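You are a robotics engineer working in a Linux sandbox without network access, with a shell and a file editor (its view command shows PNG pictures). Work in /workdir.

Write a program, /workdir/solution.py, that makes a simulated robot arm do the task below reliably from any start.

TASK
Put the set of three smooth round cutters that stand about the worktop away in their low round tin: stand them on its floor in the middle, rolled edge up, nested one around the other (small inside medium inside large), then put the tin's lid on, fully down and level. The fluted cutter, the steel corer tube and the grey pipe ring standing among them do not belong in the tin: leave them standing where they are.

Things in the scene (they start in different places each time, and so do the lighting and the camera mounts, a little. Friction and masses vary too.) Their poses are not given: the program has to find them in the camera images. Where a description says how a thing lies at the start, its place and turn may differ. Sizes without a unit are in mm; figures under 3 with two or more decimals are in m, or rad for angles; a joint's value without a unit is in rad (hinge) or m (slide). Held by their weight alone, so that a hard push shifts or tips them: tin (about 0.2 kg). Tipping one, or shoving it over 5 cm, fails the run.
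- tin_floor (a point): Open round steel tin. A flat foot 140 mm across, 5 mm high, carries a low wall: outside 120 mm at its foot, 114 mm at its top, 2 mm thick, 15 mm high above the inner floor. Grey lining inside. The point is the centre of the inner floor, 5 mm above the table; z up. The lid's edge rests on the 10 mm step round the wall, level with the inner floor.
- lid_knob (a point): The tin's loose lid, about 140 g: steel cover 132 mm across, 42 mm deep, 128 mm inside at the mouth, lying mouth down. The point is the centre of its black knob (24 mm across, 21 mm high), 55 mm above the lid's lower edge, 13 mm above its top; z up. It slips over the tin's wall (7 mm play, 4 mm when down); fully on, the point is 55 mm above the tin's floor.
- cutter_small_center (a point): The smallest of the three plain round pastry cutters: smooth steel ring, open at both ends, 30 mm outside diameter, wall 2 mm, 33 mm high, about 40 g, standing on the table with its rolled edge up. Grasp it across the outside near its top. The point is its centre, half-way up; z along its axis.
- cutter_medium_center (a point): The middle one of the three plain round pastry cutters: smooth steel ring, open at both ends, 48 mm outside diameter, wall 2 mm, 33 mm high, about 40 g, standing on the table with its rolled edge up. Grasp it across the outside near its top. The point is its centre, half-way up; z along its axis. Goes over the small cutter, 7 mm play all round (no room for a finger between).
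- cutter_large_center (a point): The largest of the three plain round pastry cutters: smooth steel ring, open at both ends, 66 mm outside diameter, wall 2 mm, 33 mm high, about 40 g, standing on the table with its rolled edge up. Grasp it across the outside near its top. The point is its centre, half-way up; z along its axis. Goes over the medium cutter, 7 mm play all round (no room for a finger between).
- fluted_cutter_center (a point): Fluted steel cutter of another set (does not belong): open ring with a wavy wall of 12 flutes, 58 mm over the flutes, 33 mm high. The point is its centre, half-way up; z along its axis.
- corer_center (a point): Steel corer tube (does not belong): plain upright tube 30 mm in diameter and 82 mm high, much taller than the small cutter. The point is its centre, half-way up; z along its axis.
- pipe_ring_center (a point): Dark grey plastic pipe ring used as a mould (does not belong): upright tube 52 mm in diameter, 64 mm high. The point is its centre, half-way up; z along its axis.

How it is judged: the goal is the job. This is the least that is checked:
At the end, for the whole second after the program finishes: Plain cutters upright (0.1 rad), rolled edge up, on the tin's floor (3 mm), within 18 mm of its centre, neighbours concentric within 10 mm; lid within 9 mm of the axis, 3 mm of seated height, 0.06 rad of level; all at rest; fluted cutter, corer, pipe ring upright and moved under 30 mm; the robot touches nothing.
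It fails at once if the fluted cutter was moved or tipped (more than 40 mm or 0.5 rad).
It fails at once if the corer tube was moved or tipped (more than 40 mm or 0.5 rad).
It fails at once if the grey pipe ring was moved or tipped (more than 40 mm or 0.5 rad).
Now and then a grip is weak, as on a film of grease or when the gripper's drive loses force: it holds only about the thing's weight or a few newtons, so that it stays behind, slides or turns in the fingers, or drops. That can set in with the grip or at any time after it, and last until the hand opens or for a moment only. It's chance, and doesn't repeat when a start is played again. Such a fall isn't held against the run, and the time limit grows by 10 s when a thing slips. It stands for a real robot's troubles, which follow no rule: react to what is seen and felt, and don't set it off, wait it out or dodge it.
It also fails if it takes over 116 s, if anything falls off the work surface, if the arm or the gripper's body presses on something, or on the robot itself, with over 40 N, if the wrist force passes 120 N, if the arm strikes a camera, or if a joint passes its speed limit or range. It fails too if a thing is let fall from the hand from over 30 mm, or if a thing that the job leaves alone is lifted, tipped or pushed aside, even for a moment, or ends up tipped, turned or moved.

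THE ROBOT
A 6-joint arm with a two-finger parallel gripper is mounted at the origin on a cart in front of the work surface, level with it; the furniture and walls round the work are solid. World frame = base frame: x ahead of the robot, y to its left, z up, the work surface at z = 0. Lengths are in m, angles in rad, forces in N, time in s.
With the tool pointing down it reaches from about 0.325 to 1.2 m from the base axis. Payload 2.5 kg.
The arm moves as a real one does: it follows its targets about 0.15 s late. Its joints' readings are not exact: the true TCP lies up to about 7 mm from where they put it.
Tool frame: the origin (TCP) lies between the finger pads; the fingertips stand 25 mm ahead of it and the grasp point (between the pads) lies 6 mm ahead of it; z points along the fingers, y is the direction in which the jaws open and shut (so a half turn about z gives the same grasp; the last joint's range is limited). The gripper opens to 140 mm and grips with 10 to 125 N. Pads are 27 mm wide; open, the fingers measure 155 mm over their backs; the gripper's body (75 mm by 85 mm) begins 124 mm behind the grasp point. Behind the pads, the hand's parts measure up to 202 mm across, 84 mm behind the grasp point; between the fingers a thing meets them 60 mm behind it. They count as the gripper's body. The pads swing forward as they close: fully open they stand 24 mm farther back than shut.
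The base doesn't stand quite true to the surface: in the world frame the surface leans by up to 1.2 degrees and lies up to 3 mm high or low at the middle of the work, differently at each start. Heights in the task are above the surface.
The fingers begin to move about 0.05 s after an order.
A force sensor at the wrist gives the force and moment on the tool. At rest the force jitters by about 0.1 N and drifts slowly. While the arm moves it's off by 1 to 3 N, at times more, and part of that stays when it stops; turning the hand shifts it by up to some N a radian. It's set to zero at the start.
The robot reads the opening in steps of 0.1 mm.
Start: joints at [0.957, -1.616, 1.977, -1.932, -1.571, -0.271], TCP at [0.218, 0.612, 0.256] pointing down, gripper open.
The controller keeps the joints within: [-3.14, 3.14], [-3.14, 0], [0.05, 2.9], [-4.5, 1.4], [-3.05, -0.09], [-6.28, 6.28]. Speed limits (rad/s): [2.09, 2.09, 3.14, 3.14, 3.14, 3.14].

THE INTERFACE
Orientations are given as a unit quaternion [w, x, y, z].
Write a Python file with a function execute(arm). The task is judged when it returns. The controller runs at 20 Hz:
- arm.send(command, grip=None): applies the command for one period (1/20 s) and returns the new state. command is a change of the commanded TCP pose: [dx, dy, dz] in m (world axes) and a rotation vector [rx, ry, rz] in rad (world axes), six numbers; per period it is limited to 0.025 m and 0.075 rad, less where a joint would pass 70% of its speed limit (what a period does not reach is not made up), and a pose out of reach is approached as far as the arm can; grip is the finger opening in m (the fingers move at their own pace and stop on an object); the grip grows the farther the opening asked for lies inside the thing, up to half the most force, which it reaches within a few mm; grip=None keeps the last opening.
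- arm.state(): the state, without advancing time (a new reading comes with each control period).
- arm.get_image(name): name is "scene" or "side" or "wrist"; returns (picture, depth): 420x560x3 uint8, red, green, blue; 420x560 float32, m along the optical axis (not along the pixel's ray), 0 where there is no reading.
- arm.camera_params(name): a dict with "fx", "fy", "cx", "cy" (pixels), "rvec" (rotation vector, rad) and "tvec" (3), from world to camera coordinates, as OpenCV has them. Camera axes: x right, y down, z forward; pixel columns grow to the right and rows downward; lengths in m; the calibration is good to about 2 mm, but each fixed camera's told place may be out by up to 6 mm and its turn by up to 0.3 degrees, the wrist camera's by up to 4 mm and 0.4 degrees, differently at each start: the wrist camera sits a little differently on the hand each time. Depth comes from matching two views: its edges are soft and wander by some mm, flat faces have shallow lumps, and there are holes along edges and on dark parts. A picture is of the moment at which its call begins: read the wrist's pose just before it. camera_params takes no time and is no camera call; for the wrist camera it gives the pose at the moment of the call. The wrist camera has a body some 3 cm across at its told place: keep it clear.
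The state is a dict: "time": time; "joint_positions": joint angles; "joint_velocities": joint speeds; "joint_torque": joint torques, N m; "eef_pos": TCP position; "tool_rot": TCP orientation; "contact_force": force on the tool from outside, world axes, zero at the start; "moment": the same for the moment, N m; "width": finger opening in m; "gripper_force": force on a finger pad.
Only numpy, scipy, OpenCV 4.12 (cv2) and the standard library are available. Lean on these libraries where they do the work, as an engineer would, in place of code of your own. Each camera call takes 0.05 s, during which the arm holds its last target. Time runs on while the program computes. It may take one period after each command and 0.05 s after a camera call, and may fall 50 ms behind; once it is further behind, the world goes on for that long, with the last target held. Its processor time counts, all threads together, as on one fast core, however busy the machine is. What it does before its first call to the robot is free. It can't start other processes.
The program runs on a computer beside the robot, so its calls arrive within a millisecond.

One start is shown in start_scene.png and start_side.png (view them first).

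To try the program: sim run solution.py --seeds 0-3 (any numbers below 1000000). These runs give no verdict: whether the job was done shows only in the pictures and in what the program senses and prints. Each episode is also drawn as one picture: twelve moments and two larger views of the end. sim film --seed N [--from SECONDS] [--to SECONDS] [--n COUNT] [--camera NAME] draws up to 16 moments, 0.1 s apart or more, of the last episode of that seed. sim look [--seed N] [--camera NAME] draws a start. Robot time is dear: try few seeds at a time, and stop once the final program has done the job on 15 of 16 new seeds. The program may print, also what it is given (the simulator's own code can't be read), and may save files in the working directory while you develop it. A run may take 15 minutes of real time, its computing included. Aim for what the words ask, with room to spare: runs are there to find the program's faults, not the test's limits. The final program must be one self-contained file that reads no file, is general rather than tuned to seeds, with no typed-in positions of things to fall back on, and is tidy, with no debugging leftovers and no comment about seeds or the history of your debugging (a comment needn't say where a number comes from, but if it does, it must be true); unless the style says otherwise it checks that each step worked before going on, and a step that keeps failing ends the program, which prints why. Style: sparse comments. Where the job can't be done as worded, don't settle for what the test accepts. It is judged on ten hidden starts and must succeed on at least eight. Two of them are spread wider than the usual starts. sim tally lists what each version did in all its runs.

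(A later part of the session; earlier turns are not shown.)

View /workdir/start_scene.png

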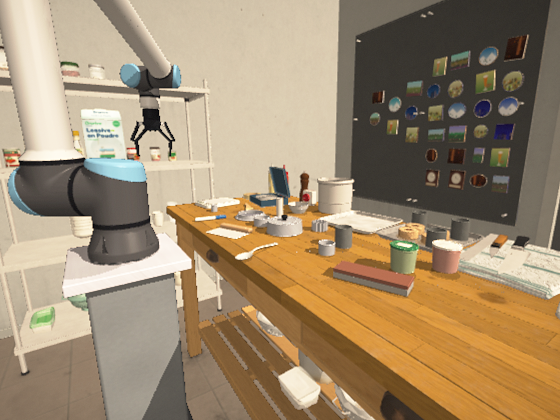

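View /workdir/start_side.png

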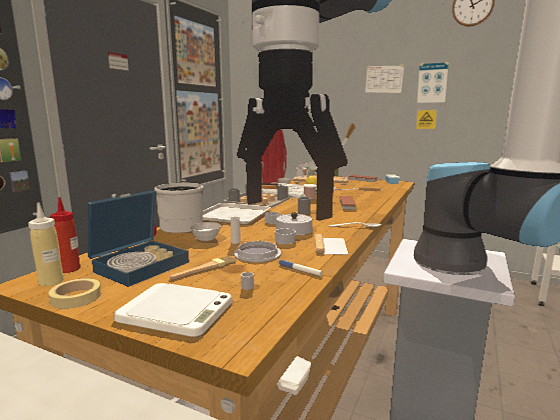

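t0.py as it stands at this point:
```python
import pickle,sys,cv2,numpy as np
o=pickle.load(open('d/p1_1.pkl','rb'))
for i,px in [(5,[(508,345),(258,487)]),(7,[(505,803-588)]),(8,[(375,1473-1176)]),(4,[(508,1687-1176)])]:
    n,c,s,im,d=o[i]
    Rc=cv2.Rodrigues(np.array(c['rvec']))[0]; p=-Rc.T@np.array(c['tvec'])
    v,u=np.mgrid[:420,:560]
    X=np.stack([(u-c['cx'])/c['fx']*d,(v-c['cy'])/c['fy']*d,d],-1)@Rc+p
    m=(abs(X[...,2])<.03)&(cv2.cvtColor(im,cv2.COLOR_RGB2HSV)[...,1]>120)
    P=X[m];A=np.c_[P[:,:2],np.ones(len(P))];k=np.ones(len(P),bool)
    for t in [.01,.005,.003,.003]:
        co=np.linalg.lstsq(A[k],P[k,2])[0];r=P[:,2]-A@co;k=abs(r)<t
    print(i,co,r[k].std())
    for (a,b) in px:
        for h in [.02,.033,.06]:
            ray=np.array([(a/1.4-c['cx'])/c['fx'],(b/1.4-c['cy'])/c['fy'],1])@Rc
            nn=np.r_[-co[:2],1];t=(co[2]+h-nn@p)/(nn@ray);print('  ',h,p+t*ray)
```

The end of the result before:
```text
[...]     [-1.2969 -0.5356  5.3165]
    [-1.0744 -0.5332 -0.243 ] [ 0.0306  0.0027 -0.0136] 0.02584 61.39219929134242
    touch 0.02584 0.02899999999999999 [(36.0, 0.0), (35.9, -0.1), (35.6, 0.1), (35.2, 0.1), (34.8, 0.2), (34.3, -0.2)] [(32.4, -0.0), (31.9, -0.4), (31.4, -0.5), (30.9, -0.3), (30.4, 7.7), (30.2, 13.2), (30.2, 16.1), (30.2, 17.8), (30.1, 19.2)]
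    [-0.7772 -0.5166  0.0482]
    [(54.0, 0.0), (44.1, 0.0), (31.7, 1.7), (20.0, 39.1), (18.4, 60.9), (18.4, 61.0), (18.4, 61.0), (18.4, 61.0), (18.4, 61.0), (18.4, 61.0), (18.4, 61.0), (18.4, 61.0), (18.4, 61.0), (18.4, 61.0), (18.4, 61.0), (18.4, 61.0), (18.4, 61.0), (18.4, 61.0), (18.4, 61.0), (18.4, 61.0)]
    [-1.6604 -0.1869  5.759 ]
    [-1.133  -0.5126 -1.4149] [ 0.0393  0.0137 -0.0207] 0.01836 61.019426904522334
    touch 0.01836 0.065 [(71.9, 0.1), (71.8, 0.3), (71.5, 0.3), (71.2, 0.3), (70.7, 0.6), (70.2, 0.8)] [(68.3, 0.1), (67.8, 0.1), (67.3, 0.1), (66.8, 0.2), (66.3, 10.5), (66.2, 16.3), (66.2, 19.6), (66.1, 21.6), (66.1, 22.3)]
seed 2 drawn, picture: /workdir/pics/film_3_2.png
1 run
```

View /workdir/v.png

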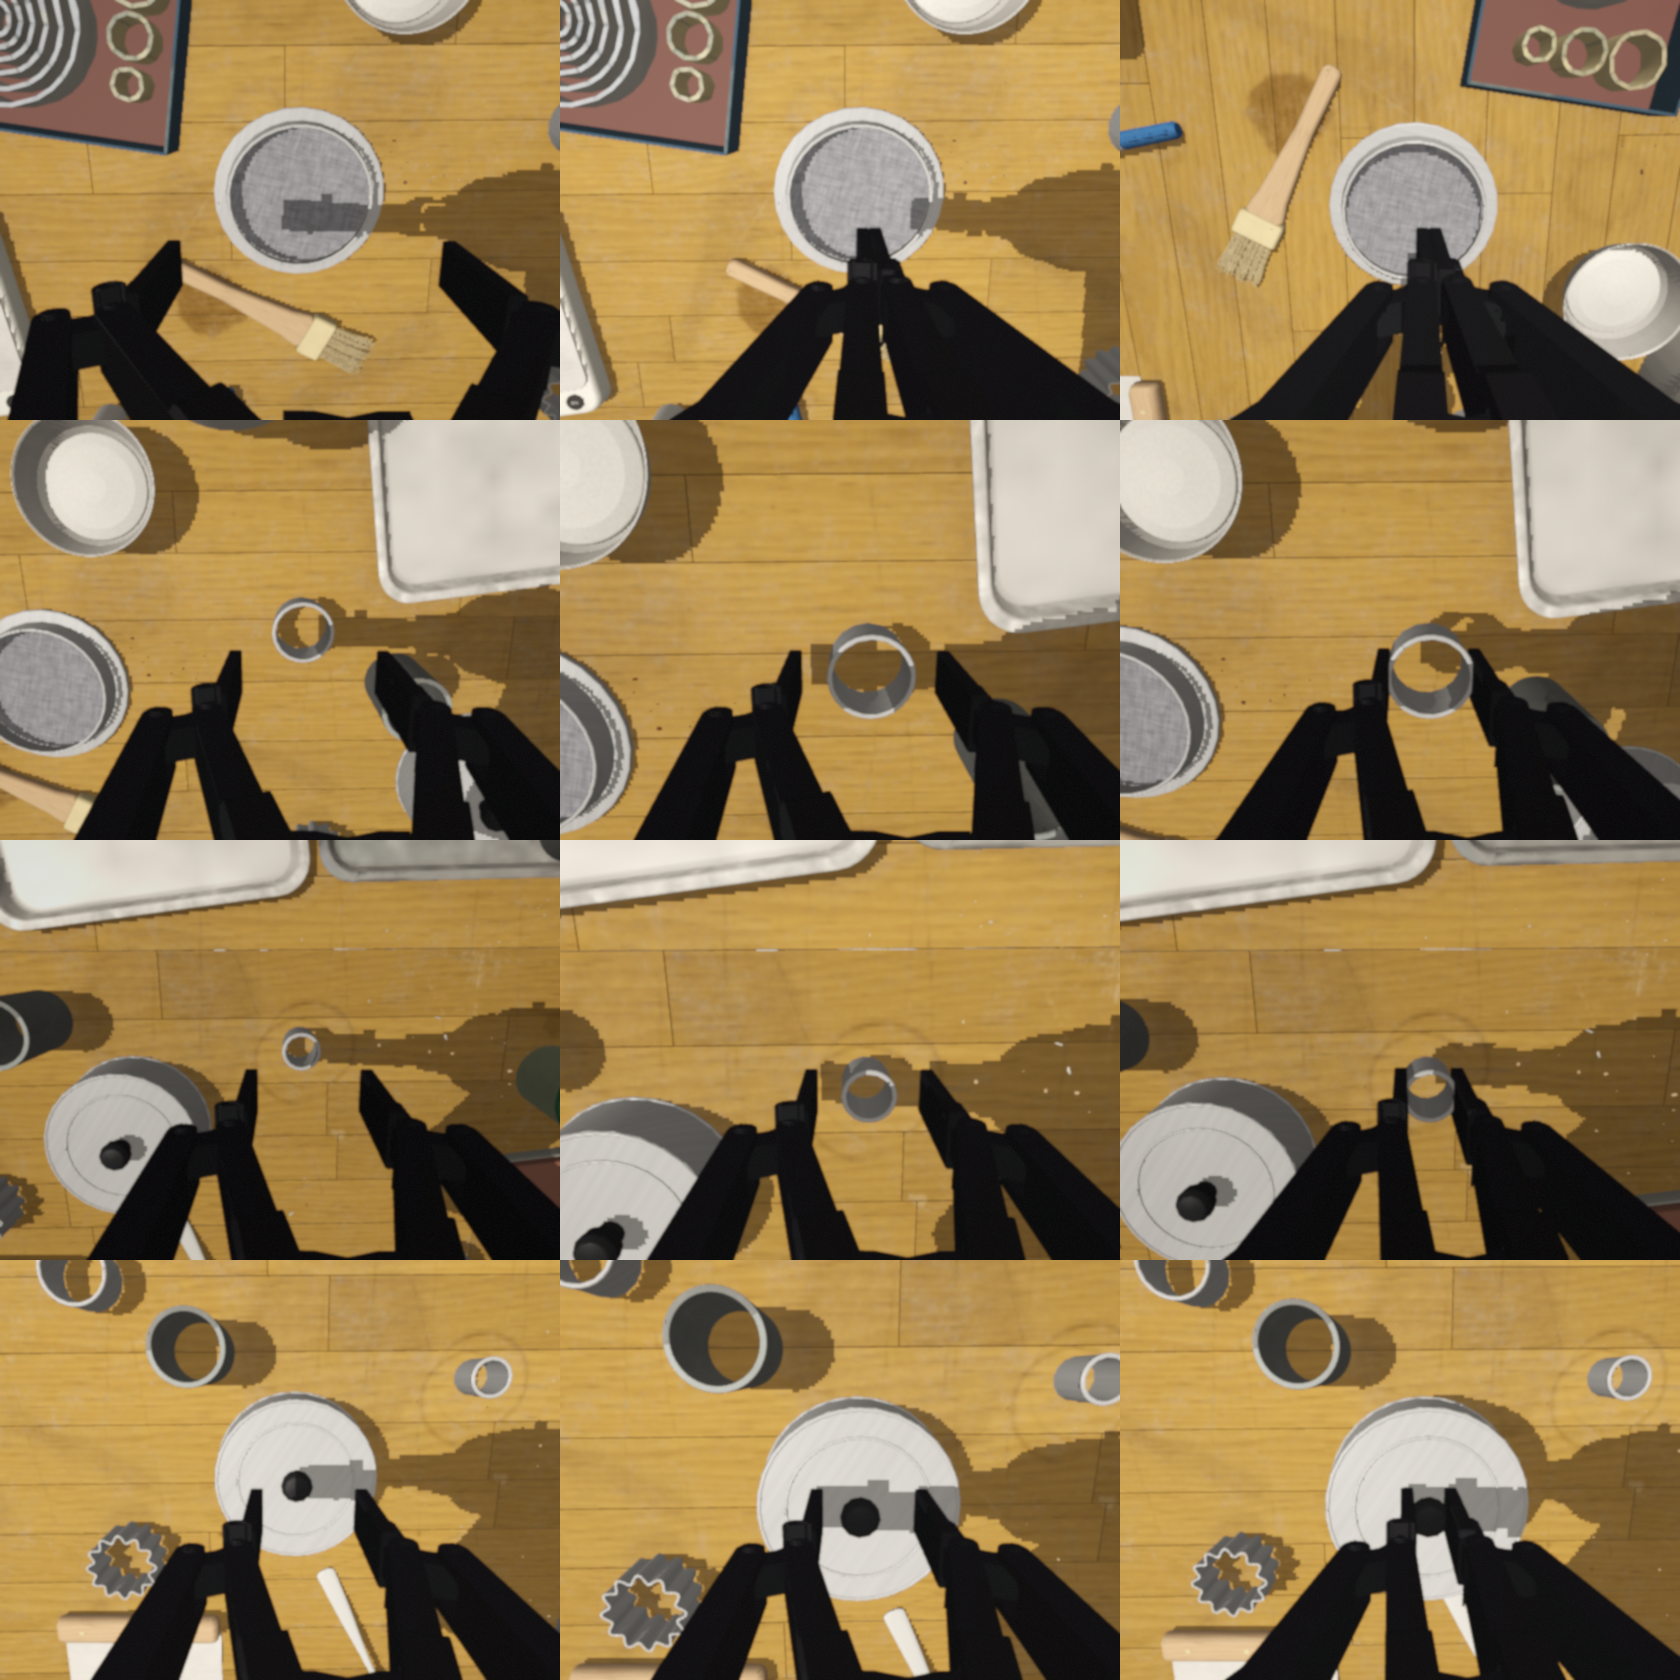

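```bash
cd /workdir; python3 - <<'E'
import pickle,cv2,numpy as np
o=pickle.load(open('/workdir/d/p2.pkl','rb'))
def crop(i,u,v,r):
    im=o[i][3][v-r:v+r,u-r:u+r,::-1];d=o[i][4][v-r:v+r,u-r:u+r]
    lo,hi=np.percentile(d[d>.19],[1,99])
    h=cv2.applyColorMap(np.clip((d-lo)/(hi-lo)*255,0,255).astype('u1'),cv2.COLORMAP_TURBO)
    return np.vstack([cv2.resize(im,(400,400),interpolation=cv2.INTER_CUBIC),cv2.resize(h,(400,400),interpolation=0)])
cv2.imwrite('v.png',np.vstack([np.hstack([crop(4,302,210,50),crop(7,310,252,60),crop(11,310,252,50),crop(13,520,118,39)]),np.hstack([crop(0,300,190,100),crop(12,296,215,100),crop(8,125,300,100),crop(15,308,240,120)])]))
E
```

View /workdir/v.png

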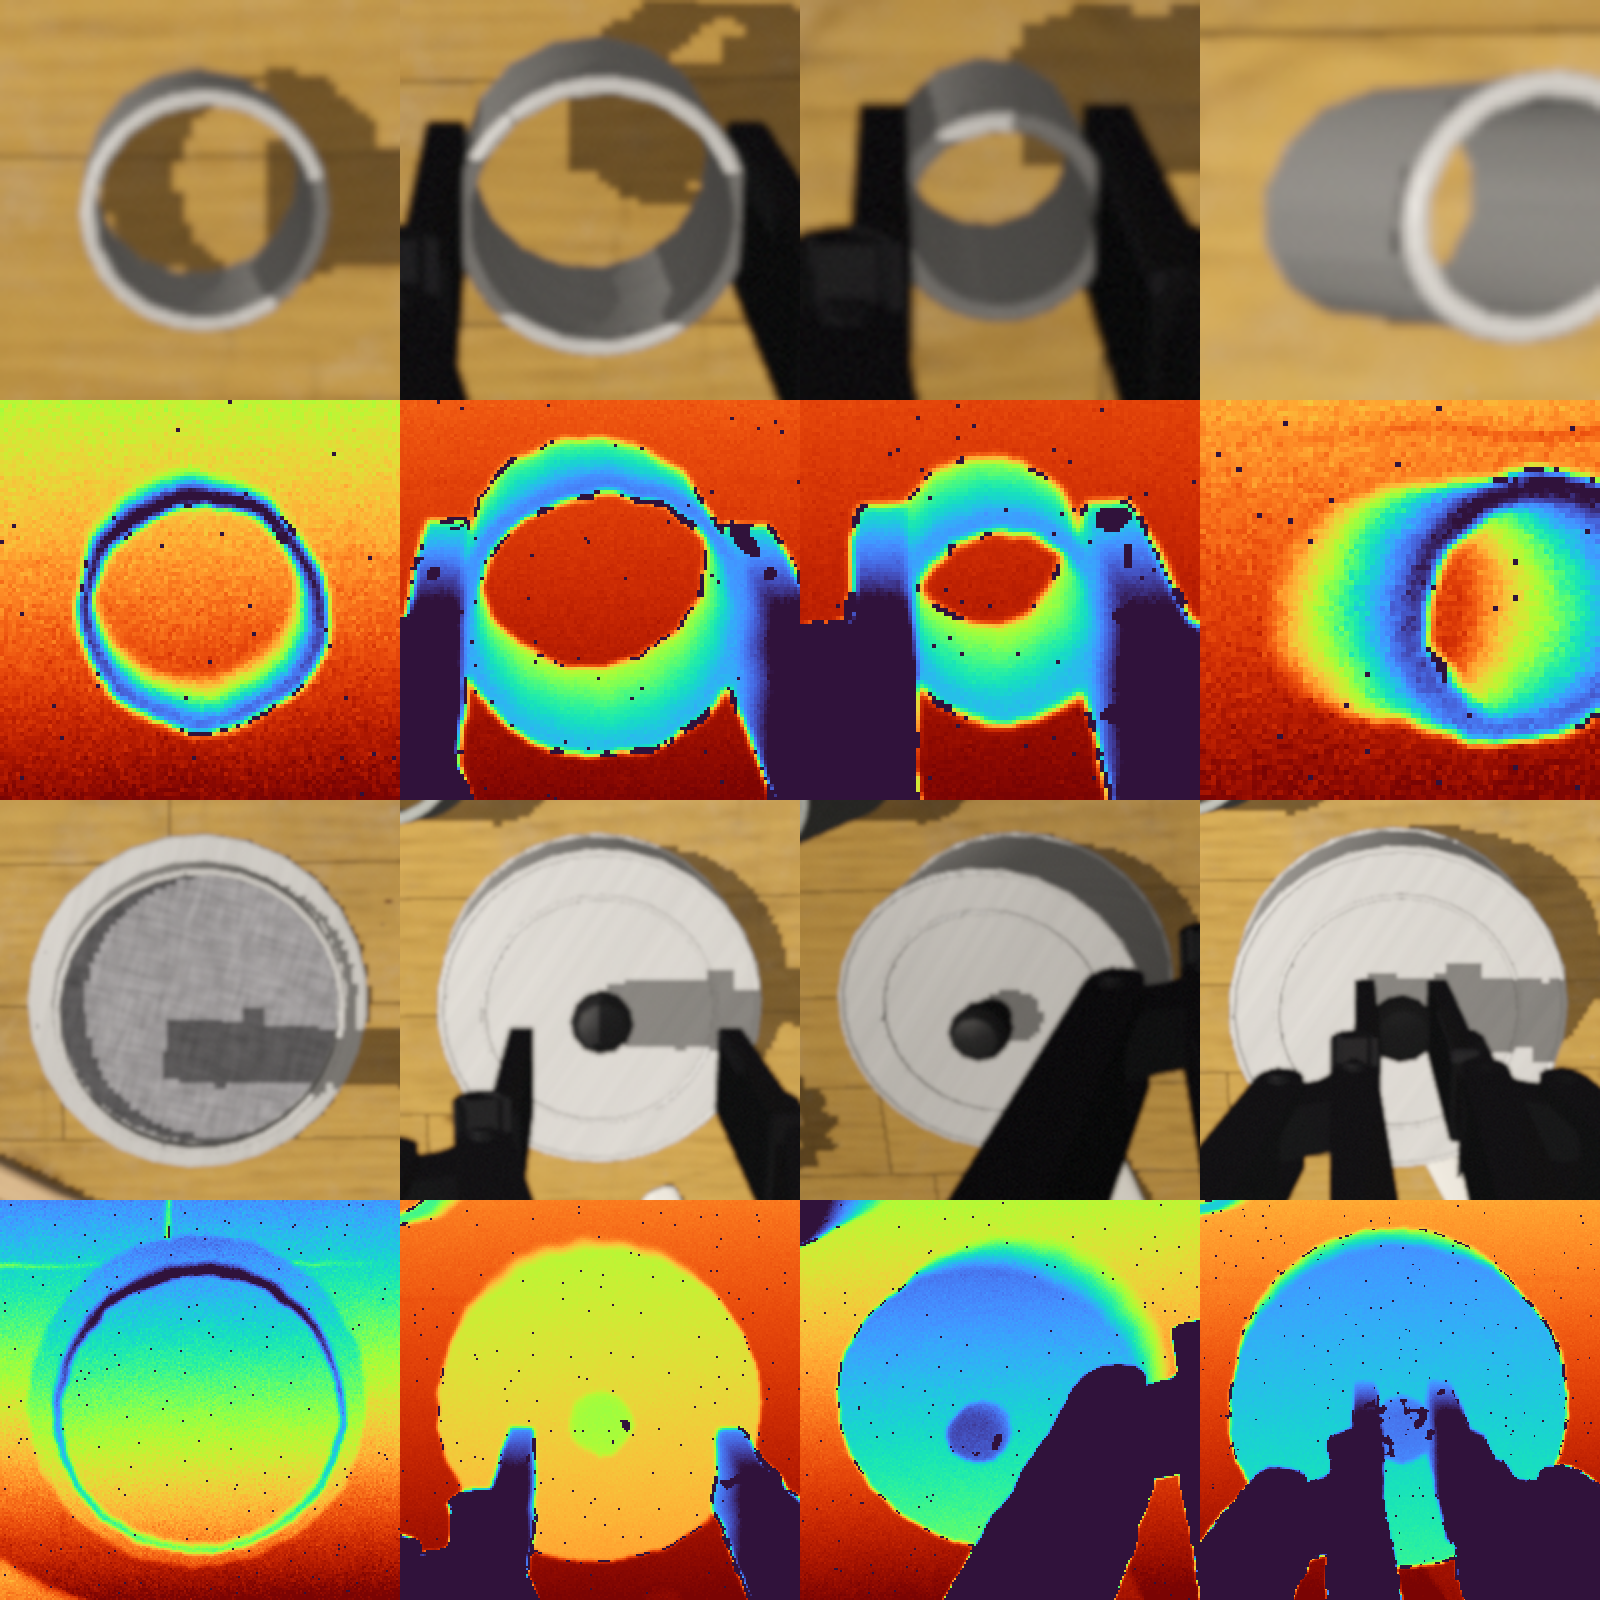

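```bash
cd /workdir; cat > part1.py <<'E'
"""Nest three plain cutters in their tin and put the lid on, guided by the wrist camera and force."""
from collections import namedtuple

import cv2
import numpy as np
from scipy import ndimage, sparse
from scipy.sparse.csgraph import dijkstra
from scipy.spatial.transform import Rotation

cv2.setNumThreads(1)

MM = 1e-3
PERIOD = 0.05
Z = np.array([0.0, 0.0, 1.0])
TIN_FLOOR = 5 * MM

CELL = 2 * MM
MAP_ORIGIN = np.array([0.1, -0.85])
MAP_SHAPE = (450, 850)
MAP_XY = np.moveaxis(np.indices(MAP_SHAPE), 0, -1) * CELL + MAP_ORIGIN

Pose = namedtuple("Pose", "base axis")  # centre of a part's underside, and its unit axis

# Which share of a model's circle the camera can see.
WHOLE, NEAR, FAR, INSIDE = range(4)


def norm(v):
    return np.linalg.norm(v, axis=-1)


def unit(v):
    return v / norm(v)[..., None]


def angle(a, b):
    return np.arccos(np.clip(a @ b, -1, 1))


def lean(axis):
    """The shortest rotation from z to the axis."""
    return Rotation.from_quat([-axis[1], axis[0], 0, 1 + axis[2]])


def cell_of(xy, cell=CELL):
    index = np.rint((xy[..., :2] - MAP_ORIGIN) / cell).astype(int)
    index = np.clip(index, 0, np.rint(np.array(MAP_SHAPE) * CELL / cell).astype(int) - 1)
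    return index[..., 0], index[..., 1]


def grow(image, cells):
    size = 2 * int(round(cells)) + 1
    return cv2.dilate(image, cv2.getStructuringElement(cv2.MORPH_ELLIPSE, (size, size)))


def circle_samples(circles, count):
    """Rows of x, y, z, visibility for circles given as (radius mm, height mm, visibility)."""
    rows = []
    for k, (r, z, seen) in enumerate(circles):
        for t in (np.arange(count) + 0.37 * k) * 2 * np.pi / count:
            rows.append((r * MM * np.cos(t), r * MM * np.sin(t), z * MM, seen))
    return np.array(rows, np.float32)


class Part:
    """A round part: its edges, its faces, and its height profile as bands of (from r, to r, low, high)."""

    def __init__(self, name, radius, height, edges, faces, profile, grip_width=0, grip_height=0):
        self.name = name
        self.radius, self.height = radius * MM, height * MM
        self.edges, self.faces = circle_samples(edges, 36), circle_samples(faces, 16)
        self.profile = np.array(profile) * MM
        self.grip_width, self.grip_height = grip_width * MM, grip_height * MM


def cutter(name, r):
    return Part(name, r, 33,
                edges=[(r + 0.5, 32, WHOLE), (r - 2.5, 32, WHOLE), (r, 0, NEAR), (r - 2, 0, INSIDE)],
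                faces=[(r, z, NEAR) for z in (8, 17, 26)] + [(r - 2, z, INSIDE) for z in (8, 17, 26)],
                profile=[(0, r - 10, -9, 6), (r - 2.5, r + 0.5, 13, 39), (r + 6, r + 13, -9, 5)],
                grip_width=2 * r, grip_height=14)


CUTTERS = [cutter("small cutter", 15), cutter("medium cutter", 24), cutter("large cutter", 33)]
TIN = Part("tin", 70, 20,
           edges=[(70, 5, FAR), (70, 0, NEAR), (70, 5, FAR), (70, 0, NEAR), (57.3, 20, WHOLE), (54.7, 20, WHOLE)],
           faces=[(65, 5, WHOLE), (46, 5, WHOLE)],
           profile=[(0, 46, 2, 8), (55, 58, 8, 25), (63, 67, 2, 9), (75, 80, -9, 3)])
LID = Part("lid", 66, 66,
           edges=[(66, 42, WHOLE), (66, 42, WHOLE), (66, 0, NEAR)],
           faces=[(28, 42, WHOLE), (44, 42, WHOLE), (58, 42, WHOLE)],
           profile=[(0, 8, 52, 72), (22, 60, 37, 48), (74, 82, -9, 20)],
           grip_width=24, grip_height=48.5)
PARTS = [TIN, LID] + CUTTERS


class View:
    """One wrist picture with its point cloud and edge maps."""

    def __init__(self, params, state, image, depth):
        self.image, self.depth = image, depth
        self.rot = cv2.Rodrigues(np.asarray(params["rvec"], float))[0]
        self.eye = -self.rot.T @ np.asarray(params["tvec"], float)
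        self.fx, self.fy, self.cx, self.cy = (float(params[k]) for k in ("fx", "fy", "cx", "cy"))
        v, u = np.indices(depth.shape, np.float32)
        local = np.dstack([(u - self.cx) / self.fx * depth, (v - self.cy) / self.fy * depth, depth])
        self.points = cv2.transform(local, np.c_[self.rot.T, self.eye])

        ahead = Rotation.from_quat(state["tool_rot"], scalar_first=True).apply(Z)
        close = cv2.transform(self.points, ahead[None]) < state["eef_pos"] @ ahead + 35 * MM
        red, green, blue = cv2.split(image.astype(np.float32))
        self.hand = grow(np.uint8((np.maximum(red, blue) < 38) & (close | (depth == 0))), 2)
        self.scenery = (depth > 0) & (grow(self.hand | (close & (depth > 0)), 7) == 0)
        self.shade = np.log((red + green + blue) / 3 + 20)
        self.tint = 1.5 * np.log((red + 20) / (blue + 20))
        self.edge_maps = {}

    def fit_table(self):
        """Sets the plane of the worktop as this picture sees it; False if too little of it shows."""
        usable = (self.scenery & (np.abs(self.points[..., 2]) < 0.03))[::5, ::5]
        wooden = usable & (self.tint[::5, ::5] > 0.5)
        points = self.points[::5, ::5][wooden if wooden.sum() > 0.3 * usable.sum() else usable].astype(float)
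        if len(points) < 400:
            return False
        rows = np.c_[points[:, :2], np.ones(len(points))]
        self.plane = np.array([0, 0, np.median(points[:, 2])])
        for tolerance in (10, 6, 4, 2.5, 2, 2):
            keep = np.abs(rows @ self.plane - points[:, 2]) < tolerance * MM
            self.plane = np.linalg.lstsq(rows[keep], points[keep, 2], rcond=None)[0]
        self.up = unit(np.r_[-self.plane[:2], 1])
        return True

    def on_table(self, xy, height=0.0):
        xy = xy[..., :2]
        return np.concatenate([xy, (xy @ self.plane[:2] + self.plane[2] + height)[..., None]], -1)

    def cloud(self):
        """Points that are not the hand, and their heights above the worktop."""
        points = self.points[self.scenery]
        return points, points[:, 2] - self.on_table(points)[:, 2]

    def height_map(self):
        points, heights = self.cloud()
        keep = heights > -0.03
        grid = np.full(MAP_SHAPE, -1, np.float32)
        np.maximum.at(grid.reshape(-1), np.ravel_multi_index(cell_of(points[keep]), MAP_SHAPE),
                      heights[keep].astype(np.float32))
        return grid

    def edge_map(self, blur):
        if blur not in self.edge_maps:
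            tensor = 0
            for channel in (self.shade, self.tint):
                gx = cv2.Sobel(channel, cv2.CV_32F, 1, 0, scale=1 / 8)
                gy = cv2.Sobel(channel, cv2.CV_32F, 0, 1, scale=1 / 8)
                tensor = tensor + cv2.merge([gx * gx, 2 * gx * gy, gy * gy])
            tensor *= ((1 - self.hand) / (np.sqrt(tensor[..., 0] + tensor[..., 2]) + 0.06) ** 2)[..., None]
            self.edge_maps[blur] = cv2.GaussianBlur(tensor, (0, 0), blur) if blur else tensor
        return self.edge_maps[blur]

    def project(self, part, samples, bases, axes, margin):
        """Pixels, depths, image tangents and visibility of model samples, for many poses at once."""
        e1 = unit(np.cross(axes, [0.13, 0.99, 0.02]))
        frames = np.stack([e1, np.cross(axes, e1), axes], 1)
        eye = np.einsum("nij,nj->in", frames, self.eye - bases).astype(np.float32)[..., None]
        turn = np.einsum("kj,nij->kni", self.rot, frames).astype(np.float32)
        sx, sy, sz, kind = samples.T
        x, y, z = turn @ samples[:, :3].T + (self.rot @ (bases - self.eye).T).astype(np.float32)[..., None]
        tx, ty, tz = turn[..., :2] @ np.array([-sy, sx])
        x, y = x / z, y / z
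        u, v = x * self.fx + self.cx, y * self.fy + self.cy

        radius = np.hypot(sx, sy)
        dx, dy = eye[0] - sx, eye[1] - sy
        facing = (dx * sx + dy * sy) / (radius * z)
        to_top = (part.height - sz) / np.maximum(eye[2] - sz, 1e-4)
        through_top = (sx + dx * to_top) ** 2 + (sy + dy * to_top) ** 2 < radius ** 2
        seen = ((kind == WHOLE) | (kind == NEAR) & (facing > margin)
                | (facing < -margin) & ((kind == FAR) | (kind == INSIDE) & through_top))
        seen &= cv2.remap(self.hand, u, v, cv2.INTER_NEAREST, borderValue=1) == 0
        return u, v, z, tx - x * tz, ty - y * tz, seen

    def score(self, part, bases, axes, blur=0):
        """How well each pose explains the colour edges and the depth, from 0 to 1."""
        u, v, _, tu, tv, seen = self.project(part, part.edges, bases, axes, 0.0)
        tensor = cv2.remap(self.edge_map(blur), u, v, cv2.INTER_LINEAR)
        across = (tensor[..., 0] * tv * tv - tensor[..., 1] * tu * tv + tensor[..., 2] * tu * tu)
        across /= tu * tu + tv * tv + 1e-12
        along = tensor[..., 0] + tensor[..., 2] - across
        edges = (np.maximum(across - along, 0) * seen).sum(1) / np.maximum(seen.sum(1), 0.45 * len(part.edges))

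        u, v, z, _, _, seen = self.project(part, part.faces, bases, axes, 0.05)
        depth = cv2.remap(self.depth, u, v, cv2.INTER_NEAREST)
        seen &= depth > 0
        agree = 1 / (1 + ((depth - z) / ((6 + 2 * blur) * MM)) ** 2)
        faces = (agree * seen).sum(1) / np.maximum(seen.sum(1), 0.15 * len(part.faces))
        return 0.6 * edges + 0.4 * faces

    def fit_upright(self, part, near, reach, level=0.0):
        """Best pose, and its score, of a part standing at a known level within reach of a place."""
        best = near[:2]
        stages = [(reach, 2.5 * MM, 2)] if reach > 8 * MM else []
        for span, step, blur in stages + [(4 * MM if stages else reach, 0.7 * MM, 0), (0.6 * MM, 0.15 * MM, 0)]:
            ticks = np.arange(-span, span + step / 2, step)
            bases = self.on_table(best + np.dstack(np.meshgrid(ticks, ticks)).reshape(-1, 2), level)
            scores = self.score(part, bases, np.tile(self.up, (len(bases), 1)), blur)
            best = bases[scores.argmax(), :2]
        return Pose(self.on_table(best, level), self.up), scores.max()

    def fit_free(self, part, guess, shift, tilt, rng):
        """Best pose, and its score, near a guess with all five freedoms (cross-entropy search)."""
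        def poses(x):
            axes = lean(guess.axis).apply(unit(np.c_[x[:, 3:], np.ones(len(x))]))
            return guess.base + x[:, :3] + 0.7 * part.height * (guess.axis - axes), axes

        spread = np.array([shift, shift, shift, tilt, tilt])
        mean, best, cov = np.zeros(5), np.zeros(5), np.eye(5)
        for blur in [2] * 4 + [0] * 9:
            x = rng.multivariate_normal(mean, cov, 160, method="cholesky")
            x[:3] = best, mean, np.zeros(5)
            scores = self.score(part, *poses(x * spread), blur)
            elite = x[np.argsort(-scores)[:18]]
            cov = 0.75 * (elite - mean).T @ (elite - mean) / len(elite) + 0.15 * cov
            mean, best = elite.mean(0), elite[0]
        bases, axes = poses(best[None] * spread)
        return Pose(bases[0], axes[0]), scores.max()


def profile_match(heights, part):
    """How well the part's height profile fits at each cell of a height map, from 0 to 1."""
    half = int(part.profile[:, 1].max() / CELL) + 1
    r = np.hypot(*np.mgrid[-half:half + 1, -half:half + 1]) * CELL
    match = 1
    for r0, r1, low, high in part.profile:
        band = np.float32((r >= r0) & (r <= r1))
        fits = np.where(heights < -0.5, 0.5, (heights >= low) & (heights <= high)).astype(np.float32)
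        match = match * (0.15 + 0.85 * cv2.filter2D(fits, -1, band / band.sum()))
    return match


def fuse(views):
    """Height maps of the worktop: a sharp one from the steepest views, and a cautious one for clearance."""
    sharp = np.full(MAP_SHAPE, -1, np.float32)
    highest, slant = sharp.copy(), np.full(MAP_SHAPE, np.inf)
    for view in views:
        grid = view.height_map()
        offset = np.add.outer((MAP_XY[:, 0, 0] - view.eye[0]) ** 2, (MAP_XY[0, :, 1] - view.eye[1]) ** 2)
        better = (grid > -1) & (offset < slant)
        sharp[better], slant[better] = grid[better], offset[better]
        highest = np.maximum(highest, grid)
    return sharp, np.where(grow(sharp, 1) > 5 * MM, highest, sharp)


def detect(views, heights, part):
    """The most convincing place of a part that stands on the worktop, and its score."""
    match = profile_match(heights, part)
    found = []
    for _ in range(4):
        i, j = np.unravel_index(match.argmax(), MAP_SHAPE)
        nearest = sorted(views, key=lambda view: norm(view.eye[:2] - MAP_XY[i, j]))[:3]
        pose, score = max((view.fit_upright(part, MAP_XY[i, j], 5 * MM) for view in nearest), key=lambda f: f[1])
        found.append((pose, score * match[i, j] ** 0.5))
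        DBG.append((part.name,np.round(pose.base,3),round(float(score),2),round(float(match[i,j]),2)))
        match[max(i - 10, 0):i + 11, max(j - 10, 0):j + 11] = 0
        if match.max() ** 0.5 < max(score for _, score in found):
            break
    return max(found, key=lambda f: f[1])
DBG=[]
E
cat > dbg.py <<'E'
import cv2,numpy as np
def draw(v,part,pose,txt='',size=330):
    u,w,_,_,_,seen=v.project(part,part.edges,pose.base[None],pose.axis[None],0.)
    cu,cv=u.mean(),w.mean();r=max(np.ptp(u),np.ptp(w))*.5+18;k=size/2/r
    M=np.array([[k,0,size/2-k*cu],[0,k,size/2-k*cv]])
    im=cv2.warpAffine(v.image[...,::-1].copy(),M,(size,size),flags=cv2.INTER_CUBIC)
    for a,b in zip(u[seen],w[seen]): cv2.circle(im,(int(round(k*(a-cu)+size/2)),int(round(k*(b-cv)+size/2))),1,(0,0,255),-1)
    cv2.putText(im,txt,(3,14),0,.45,(0,255,0),1);return im
def sheet(I,f,n=5):
    I=I+[I[0]*0]*(-len(I)%n);cv2.imwrite(f,np.vstack([np.hstack(I[i:i+n]) for i in range(0,len(I),n)]))
E
cat > t1.py <<'E'
from part1 import *;from dbg import *;import pickle,time
np.set_printoptions(precision=4,suppress=True)
o=pickle.load(open('d/p1_1.pkl','rb'));T=time.process_time
t=T();V=[View(*x[1:]) for x in o[2:10]];[v.fit_table() for v in V];print(T()-t)
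t=T();s,h=fuse(V);print(T()-t)
t=T()
for p in PARTS: print(detect(V,s,p))
print(T()-t)
for d in DBG:print(d)
o=pickle.load(open('d/p2.pkl','rb'));I=[];rng=np.random.default_rng(0)
S,M,L=CUTTERS
for i,p,xy in [(0,TIN,(.617,.226)),(2,TIN,(.617,.226)),(4,M,(.665,.004)),(5,M,(.665,.004)),(7,M,(.665,.004)),(8,S,(.589,-.3)),(9,S,(.589,-.3)),(11,S,(.589,-.3)),(13,S,(.589,-.3)),(12,LID,(.517,-.159)),(13,LID,(.517,-.159)),(15,LID,(.517,-.159)),(12,M,(.45,.0)),(12,L,(.45,.0)),(12,M,(.61,-.08))]:
    v=View(*o[i][1:]);v.fit_table();t=T()
    q,sc=v.fit_upright(p,np.array(xy),.02,.04 if i in(7,11,15) else 0);t1=T()
    print(i,p.name,q.base*1000,sc,round(t1-t,3))
    for k in range(3):
        t1=T();g=Pose(q.base+rng.normal(0,.003,3)*k,unit(q.axis+rng.normal(0,.1,3)*k));f,sf=v.fit_free(p,g,.005,.15,rng)
        print('     ',(f.base-q.base)*1000,f.axis-q.axis,sf,round(T()-t1,3))
    I.append(draw(v,p,q,'%.2f'%sc))
sheet(I,'v.png')
E
OMP_NUM_THREADS=1 python3 t1.py
```

View /workdir/v.png

```text
0.09267195900000003
0.19579271200000004
(Pose(base=array([ 0.61  ,  0.2272, -0.0028]), axis=array([ 0.0034, -0.0063,  1.    ])), np.float64(0.6990168970505699))
(Pose(base=array([ 0.5094, -0.1514, -0.0077]), axis=array([ 0.0042, -0.0115,  0.9999])), np.float64(0.5957238101389216))
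(Pose(base=array([ 0.5872, -0.3024, -0.0098]), axis=array([ 0.0042, -0.0115,  0.9999])), np.float64(0.7004275302247228))
(Pose(base=array([ 0.6628,  0.0047, -0.0061]), axis=array([ 0.0048, -0.01  ,  0.9999])), np.float64(0.7324065332495684))
(Pose(base=array([ 0.3485, -0.447 , -0.0111]), axis=array([ 0.0035, -0.0122,  0.9999])), np.float64(0.5282364749053153))
0.5193617220000001
('tin', array([ 0.61 ,  0.227, -0.003]), 0.7, 0.99)
('lid', array([ 0.509, -0.151, -0.008]), 0.62, 0.92)
('small cutter', array([ 0.587, -0.302, -0.01 ]), 0.71, 0.98)
('medium cutter', array([ 0.663,  0.005, -0.006]), 0.74, 0.97)
('medium cutter', array([ 0.434, -0.01 , -0.005]), 0.37, 0.61)
('large cutter', array([ 0.348, -0.447, -0.011]), 0.7, 0.58)
('large cutter', array([ 0.716, -0.094, -0.007]), 0.26, 0.46)
('large cutter', array([ 0.736, -0.273, -0.01 ]), 0.25, 0.44)
('large cutter', array([ 0.752, -0.349, -0.011]), 0.3, 0.39)
0 tin [610.5    227.2     -2.6325] 0.7052876472473144 0.02
      [ 0.0899 -0.0146  0.2531] [-0.0043 -0.006  -0.    ] 0.7091387160836833 0.027
      [ 0.0716 -0.0139  0.1996] [-0.0047 -0.004  -0.    ] 0.709218068645425 0.027
      [ 0.0896 -0.0623  0.3523] [-0.0092 -0.0045 -0.    ] 0.7088796824625094 0.027
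2 tin [614.1    224.8     -2.6341] 0.6939747401646206 0.018
      [0.1351 0.1246 0.1494] [-0.0033 -0.0049 -0.0001] 0.7001237494604928 0.02
      [0.1389 0.1285 0.2294] [-0.003  -0.005  -0.0001] 0.7001897777829851 0.02
      [0.1382 0.106  0.232 ] [-0.0035 -0.0041 -0.0001] 0.6996242335864475 0.02
4 medium cutter [663.65     3.35    -5.6151] 0.7158143833705357 0.014
      [0.1982 0.2414 1.4277] [-0.0001 -0.0134 -0.0002] 0.730636061954981 0.022
      [0.3121 0.2944 0.5711] [-0.0043 -0.0176 -0.0003] 0.7303779830666784 0.024
      [0.2754 0.2098 1.0529] [ 0.0103 -0.0108 -0.0002] 0.7310179026533918 0.022
5 medium cutter [663.7      3.8     -5.6094] 0.7264326458885557 0.017
      [-0.1409 -0.0951 -0.0851] [ 0.006   0.0048 -0.    ] 0.7336785788831299 0.024
      [0.0613 0.0766 0.8242] [-0.0029 -0.0006  0.    ] 0.7331563786450659 0.026
      [0.0807 0.0646 1.0978] [-0.0021  0.0064  0.    ] 0.7306358002453316 0.024
7 medium cutter [663.85     4.35    34.3938] 0.7217601323831005 0.016
      [-0.2084 -0.2392 -0.0219] [ 0.0072  0.0088 -0.    ] 0.7344208566766036 0.025
      [-0.0867 -0.4331  0.8059] [0.0005 0.0148 0.    ] 0.7325347056950138 0.025
      [-0.4435 -1.6208  0.6643] [ 0.0225  0.0584 -0.0016] 0.6519071977439388 0.026
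8 small cutter [ 587.     -301.6     -10.0503] 0.7124175066348536 0.018
      [0.047  0.0284 0.6769] [ 0.0006 -0.0021 -0.    ] 0.7153584920443021 0.026
      [ 0.0496 -0.0832  0.6824] [0.0004 0.0004 0.    ] 0.7143230856918708 0.026
      [-8.1546 -5.8532 -0.6448] [ 0.2434  0.1829 -0.0462] 0.5630814170837402 0.023
9 small cutter [ 587.25  -301.2    -10.047] 0.7022262929492233 0.015
      [0.0621 0.0158 0.2868] [0.003  0.0043 0.    ] 0.7070281196916364 0.025
      [ 0.0879 -0.0502  0.2587] [0.0009 0.0109 0.0001] 0.7075043611748274 0.024
      [-0.0055 -0.0144  0.2901] [0.0039 0.0091 0.    ] 0.7079762131342646 0.021
11 small cutter [ 587.25   -301.45     29.9478] 0.6809131703096278 0.016
      [-0.3978 -0.1008  0.4731] [ 0.0261  0.0042 -0.0004] 0.7035210210626776 0.025
      [-0.4553 -0.0941  0.5247] [ 0.0266  0.0042 -0.0004] 0.7029959975733902 0.023
      [-0.4278 -0.1262  0.5727] [ 0.0267  0.0063 -0.0004] 0.7024433307069722 0.031
13 small cutter [ 589.5    -302.6      -9.5062] 0.7167619894956931 0.016
      [ 0.0992 -0.1529  0.2962] [-0.0059  0.0122  0.0001] 0.7288042731034129 0.024
      [-0.0635  0.1682  0.9855] [-0.0055  0.0143  0.0001] 0.7281907525313528 0.026
      [-0.1221  0.0549  0.7632] [-0.0027  0.0153  0.0001] 0.7276203211734169 0.024
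12 lid [ 512.45   -151.3      -7.4092] 0.642745555530895 0.015
      [-0.0043 -0.5095 -0.3074] [-0.0134  0.0097  0.    ] 0.6567658982811517 0.014
      [ 0.2248 -0.5476 -0.0999] [-0.0179  0.0111 -0.    ] 0.6557143857850667 0.014
      [ 0.1838 -0.5146 -0.1414] [-0.0171  0.0103 -0.    ] 0.6553506216296137 0.02
13 lid [ 512.35   -150.45     -7.3794] 0.6423712607072785 0.015
      [ 0.1612 -0.6589 -0.264 ] [-0.0016  0.0208  0.    ] 0.6485112737436763 0.021
      [ 0.2    -0.5816 -0.2288] [-0.0024  0.024  -0.    ] 0.64831659494202 0.021
      [ 0.4609 -0.5646  0.1787] [-0.007   0.0256 -0.    ] 0.6449603422960515 0.019
15 lid [ 512.2    -155.2      32.5738] 0.5954440927408772 0.018
      [-0.4565 -0.378  -0.1444] [ 0.0083  0.0078 -0.    ] 0.601563367785595 0.021
      [-0.4626 -0.3659 -0.212 ] [ 0.0076  0.009  -0.    ] 0.6017101458071695 0.02
      [-0.9533 -0.3508 -0.5132] [ 0.0148  0.0082 -0.0001] 0.5949994147186589 0.02
12 medium cutter [430.7   -10.25   -5.433] 0.32091015968002196 0.017
      [ 13.0574   2.9708 -12.098 ] [-0.2772  0.0128 -0.0378] 0.3618910775017451 0.024
      [11.4596  3.0797 -3.9868] [-0.3017 -0.0023 -0.0452] 0.35080630343308344 0.024
      [ 5.5373 -3.3661 -4.5958] [-0.1883  0.1021 -0.0211] 0.3537034673843342 0.025
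12 large cutter [427.85   -14.65    -5.4697] 0.2891219696441254 0.017
      [-3.9846 -3.0498 -0.9534] [ 0.4489  0.108  -0.1139] 0.3904118563147152 0.025
      [ 1.3885 -2.1563 -3.9858] [ 0.2347  0.0516 -0.0298] 0.3557345200914124 0.02
      [ -0.8298  -0.1028 -11.3679] [ 0.242  -0.0076 -0.031 ] 0.3491910960213814 0.018
12 medium cutter [609.1    -77.7     -7.0222] 0.41622504634331203 0.013
      [ 0.6303  1.6079 -3.097 ] [-0.0073 -0.0804 -0.0041] 0.5177356866689828 0.018
      [ 0.5928  1.6942 -3.3719] [-0.0061 -0.0794 -0.0041] 0.5190229173189954 0.018
      [ 0.8597  1.0938 23.9703] [-0.0059 -0.0956 -0.0057] 0.5482992407936421 0.025
```

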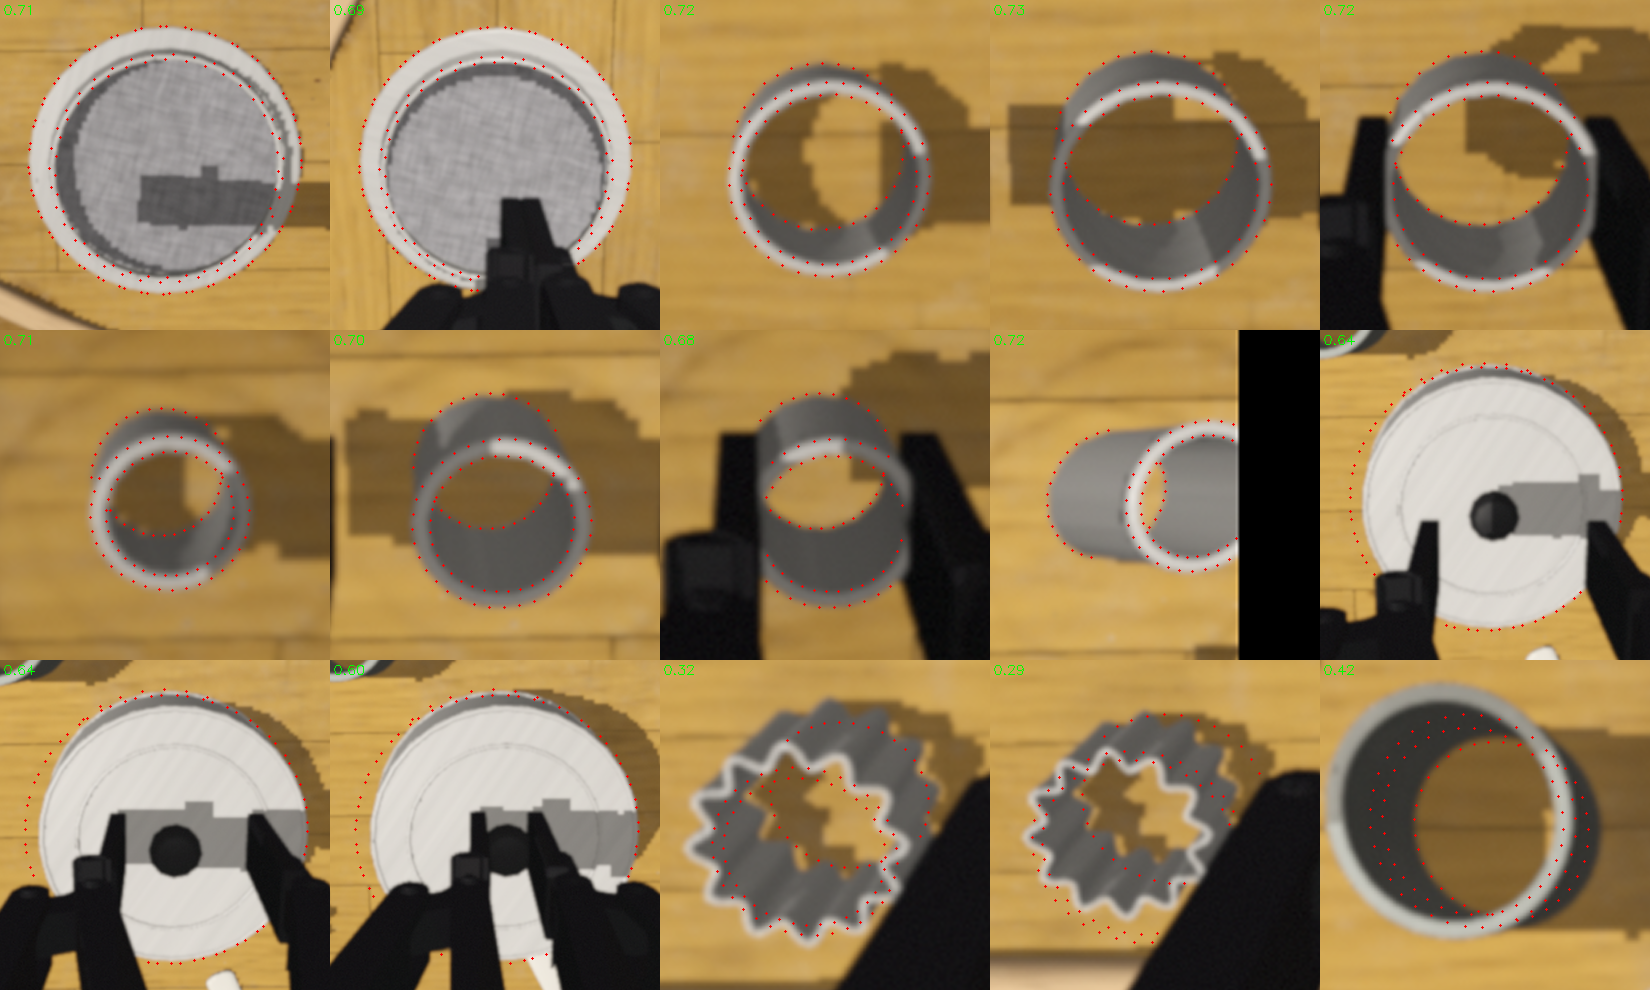

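```bash
cd /workdir; cat > t2.py <<'E'
from part1 import *;from dbg import *;import pickle,time
np.set_printoptions(precision=4,suppress=True)
o=pickle.load(open('d/p2.pkl','rb'));rng=np.random.default_rng(0)
V=[View(*o[i][1:]) for i in (8,12,13)];[v.fit_table() for v in V]
for rt,rb in [(60,66),(61,66),(62,66),(62.5,66),(63,66),(64,66),(62,65),(62,66.7),(62,67.5)]:
    p=Part("lid",66,66,[(rt,42,WHOLE),(rt,42,WHOLE),(rb,0,NEAR)],[(28,42,0),(44,42,0),(56,42,0)],[(0,1,2,3)])
    print(rt,rb,[(q.base[:2]*1000,round(float(s),3)) for q,s in (v.fit_upright(p,np.array([.512,-.154]),.007) for v in V)])
o=pickle.load(open('d/p1_1.pkl','rb'))
V=[View(*x[1:]) for x in o[2:5]];[v.fit_table() for v in V];s,h=fuse(V)
f=lambda a:cv2.applyColorMap(np.clip((a+.01)/.1*255,0,255).astype('u1'),cv2.COLORMAP_TURBO)
cv2.imwrite('v.png',cv2.resize(np.vstack([f(s),f(h)]),None,fx=1.8,fy=1.8,interpolation=0))
E
python3 t2.py; sim tally
```

View /workdir/v.png

```text
60 66 [(array([ 512.7 , -152.45]), 0.622), (array([ 519.6, -152.3]), 0.572), (array([ 513.1 , -156.25]), 0.554)]
61 66 [(array([ 511.3 , -152.45]), 0.687), (array([ 518.15, -152.3 ]), 0.591), (array([ 512.55, -155.  ]), 0.59)]
62 66 [(array([ 510.45, -153.85]), 0.756), (array([ 511.45, -153.85]), 0.668), (array([ 511.7, -153. ]), 0.641)]
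62.5 66 [(array([ 510.2, -154. ]), 0.778), (array([ 511.15, -153.85]), 0.728), (array([ 511.  , -153.45]), 0.724)]
63 66 [(array([ 509.75, -154.45]), 0.787), (array([ 510.75, -153.85]), 0.762), (array([ 510.9 , -153.45]), 0.759)]
64 66 [(array([ 509.05, -154.7 ]), 0.761), (array([ 510.6 , -153.85]), 0.719), (array([ 510.45, -153.3 ]), 0.676)]
62 65 [(array([ 510.75, -153.7 ]), 0.739), (array([ 511.3 , -153.85]), 0.658), (array([ 511.7, -153. ]), 0.628)]
62 66.7 [(array([ 510.2, -153.9]), 0.756), (array([ 511.15, -153.85]), 0.671), (array([ 511.15, -155.  ]), 0.642)]
62 67.5 [(array([ 509.9, -153.3]), 0.748), (array([ 511.15, -153.85]), 0.667), (array([ 510.6 , -154.55]), 0.646)]
version 1, p0.py: 1 runs, on seeds 2; peak wrist force 0 N, highest fall 0 mm, largest shift of a thing to be left alone 0 mm
version 2, p1.py: 1 runs, on seeds 2; peak wrist force 3 N, highest fall 0 mm, largest shift of a thing to be left alone 0 mm
version 3, p2.py: 1 runs, on seeds 2; peak wrist force 72 N, highest fall 0 mm, largest shift of a thing to be left alone 0 mm
The program as it stands hasn't run.
```

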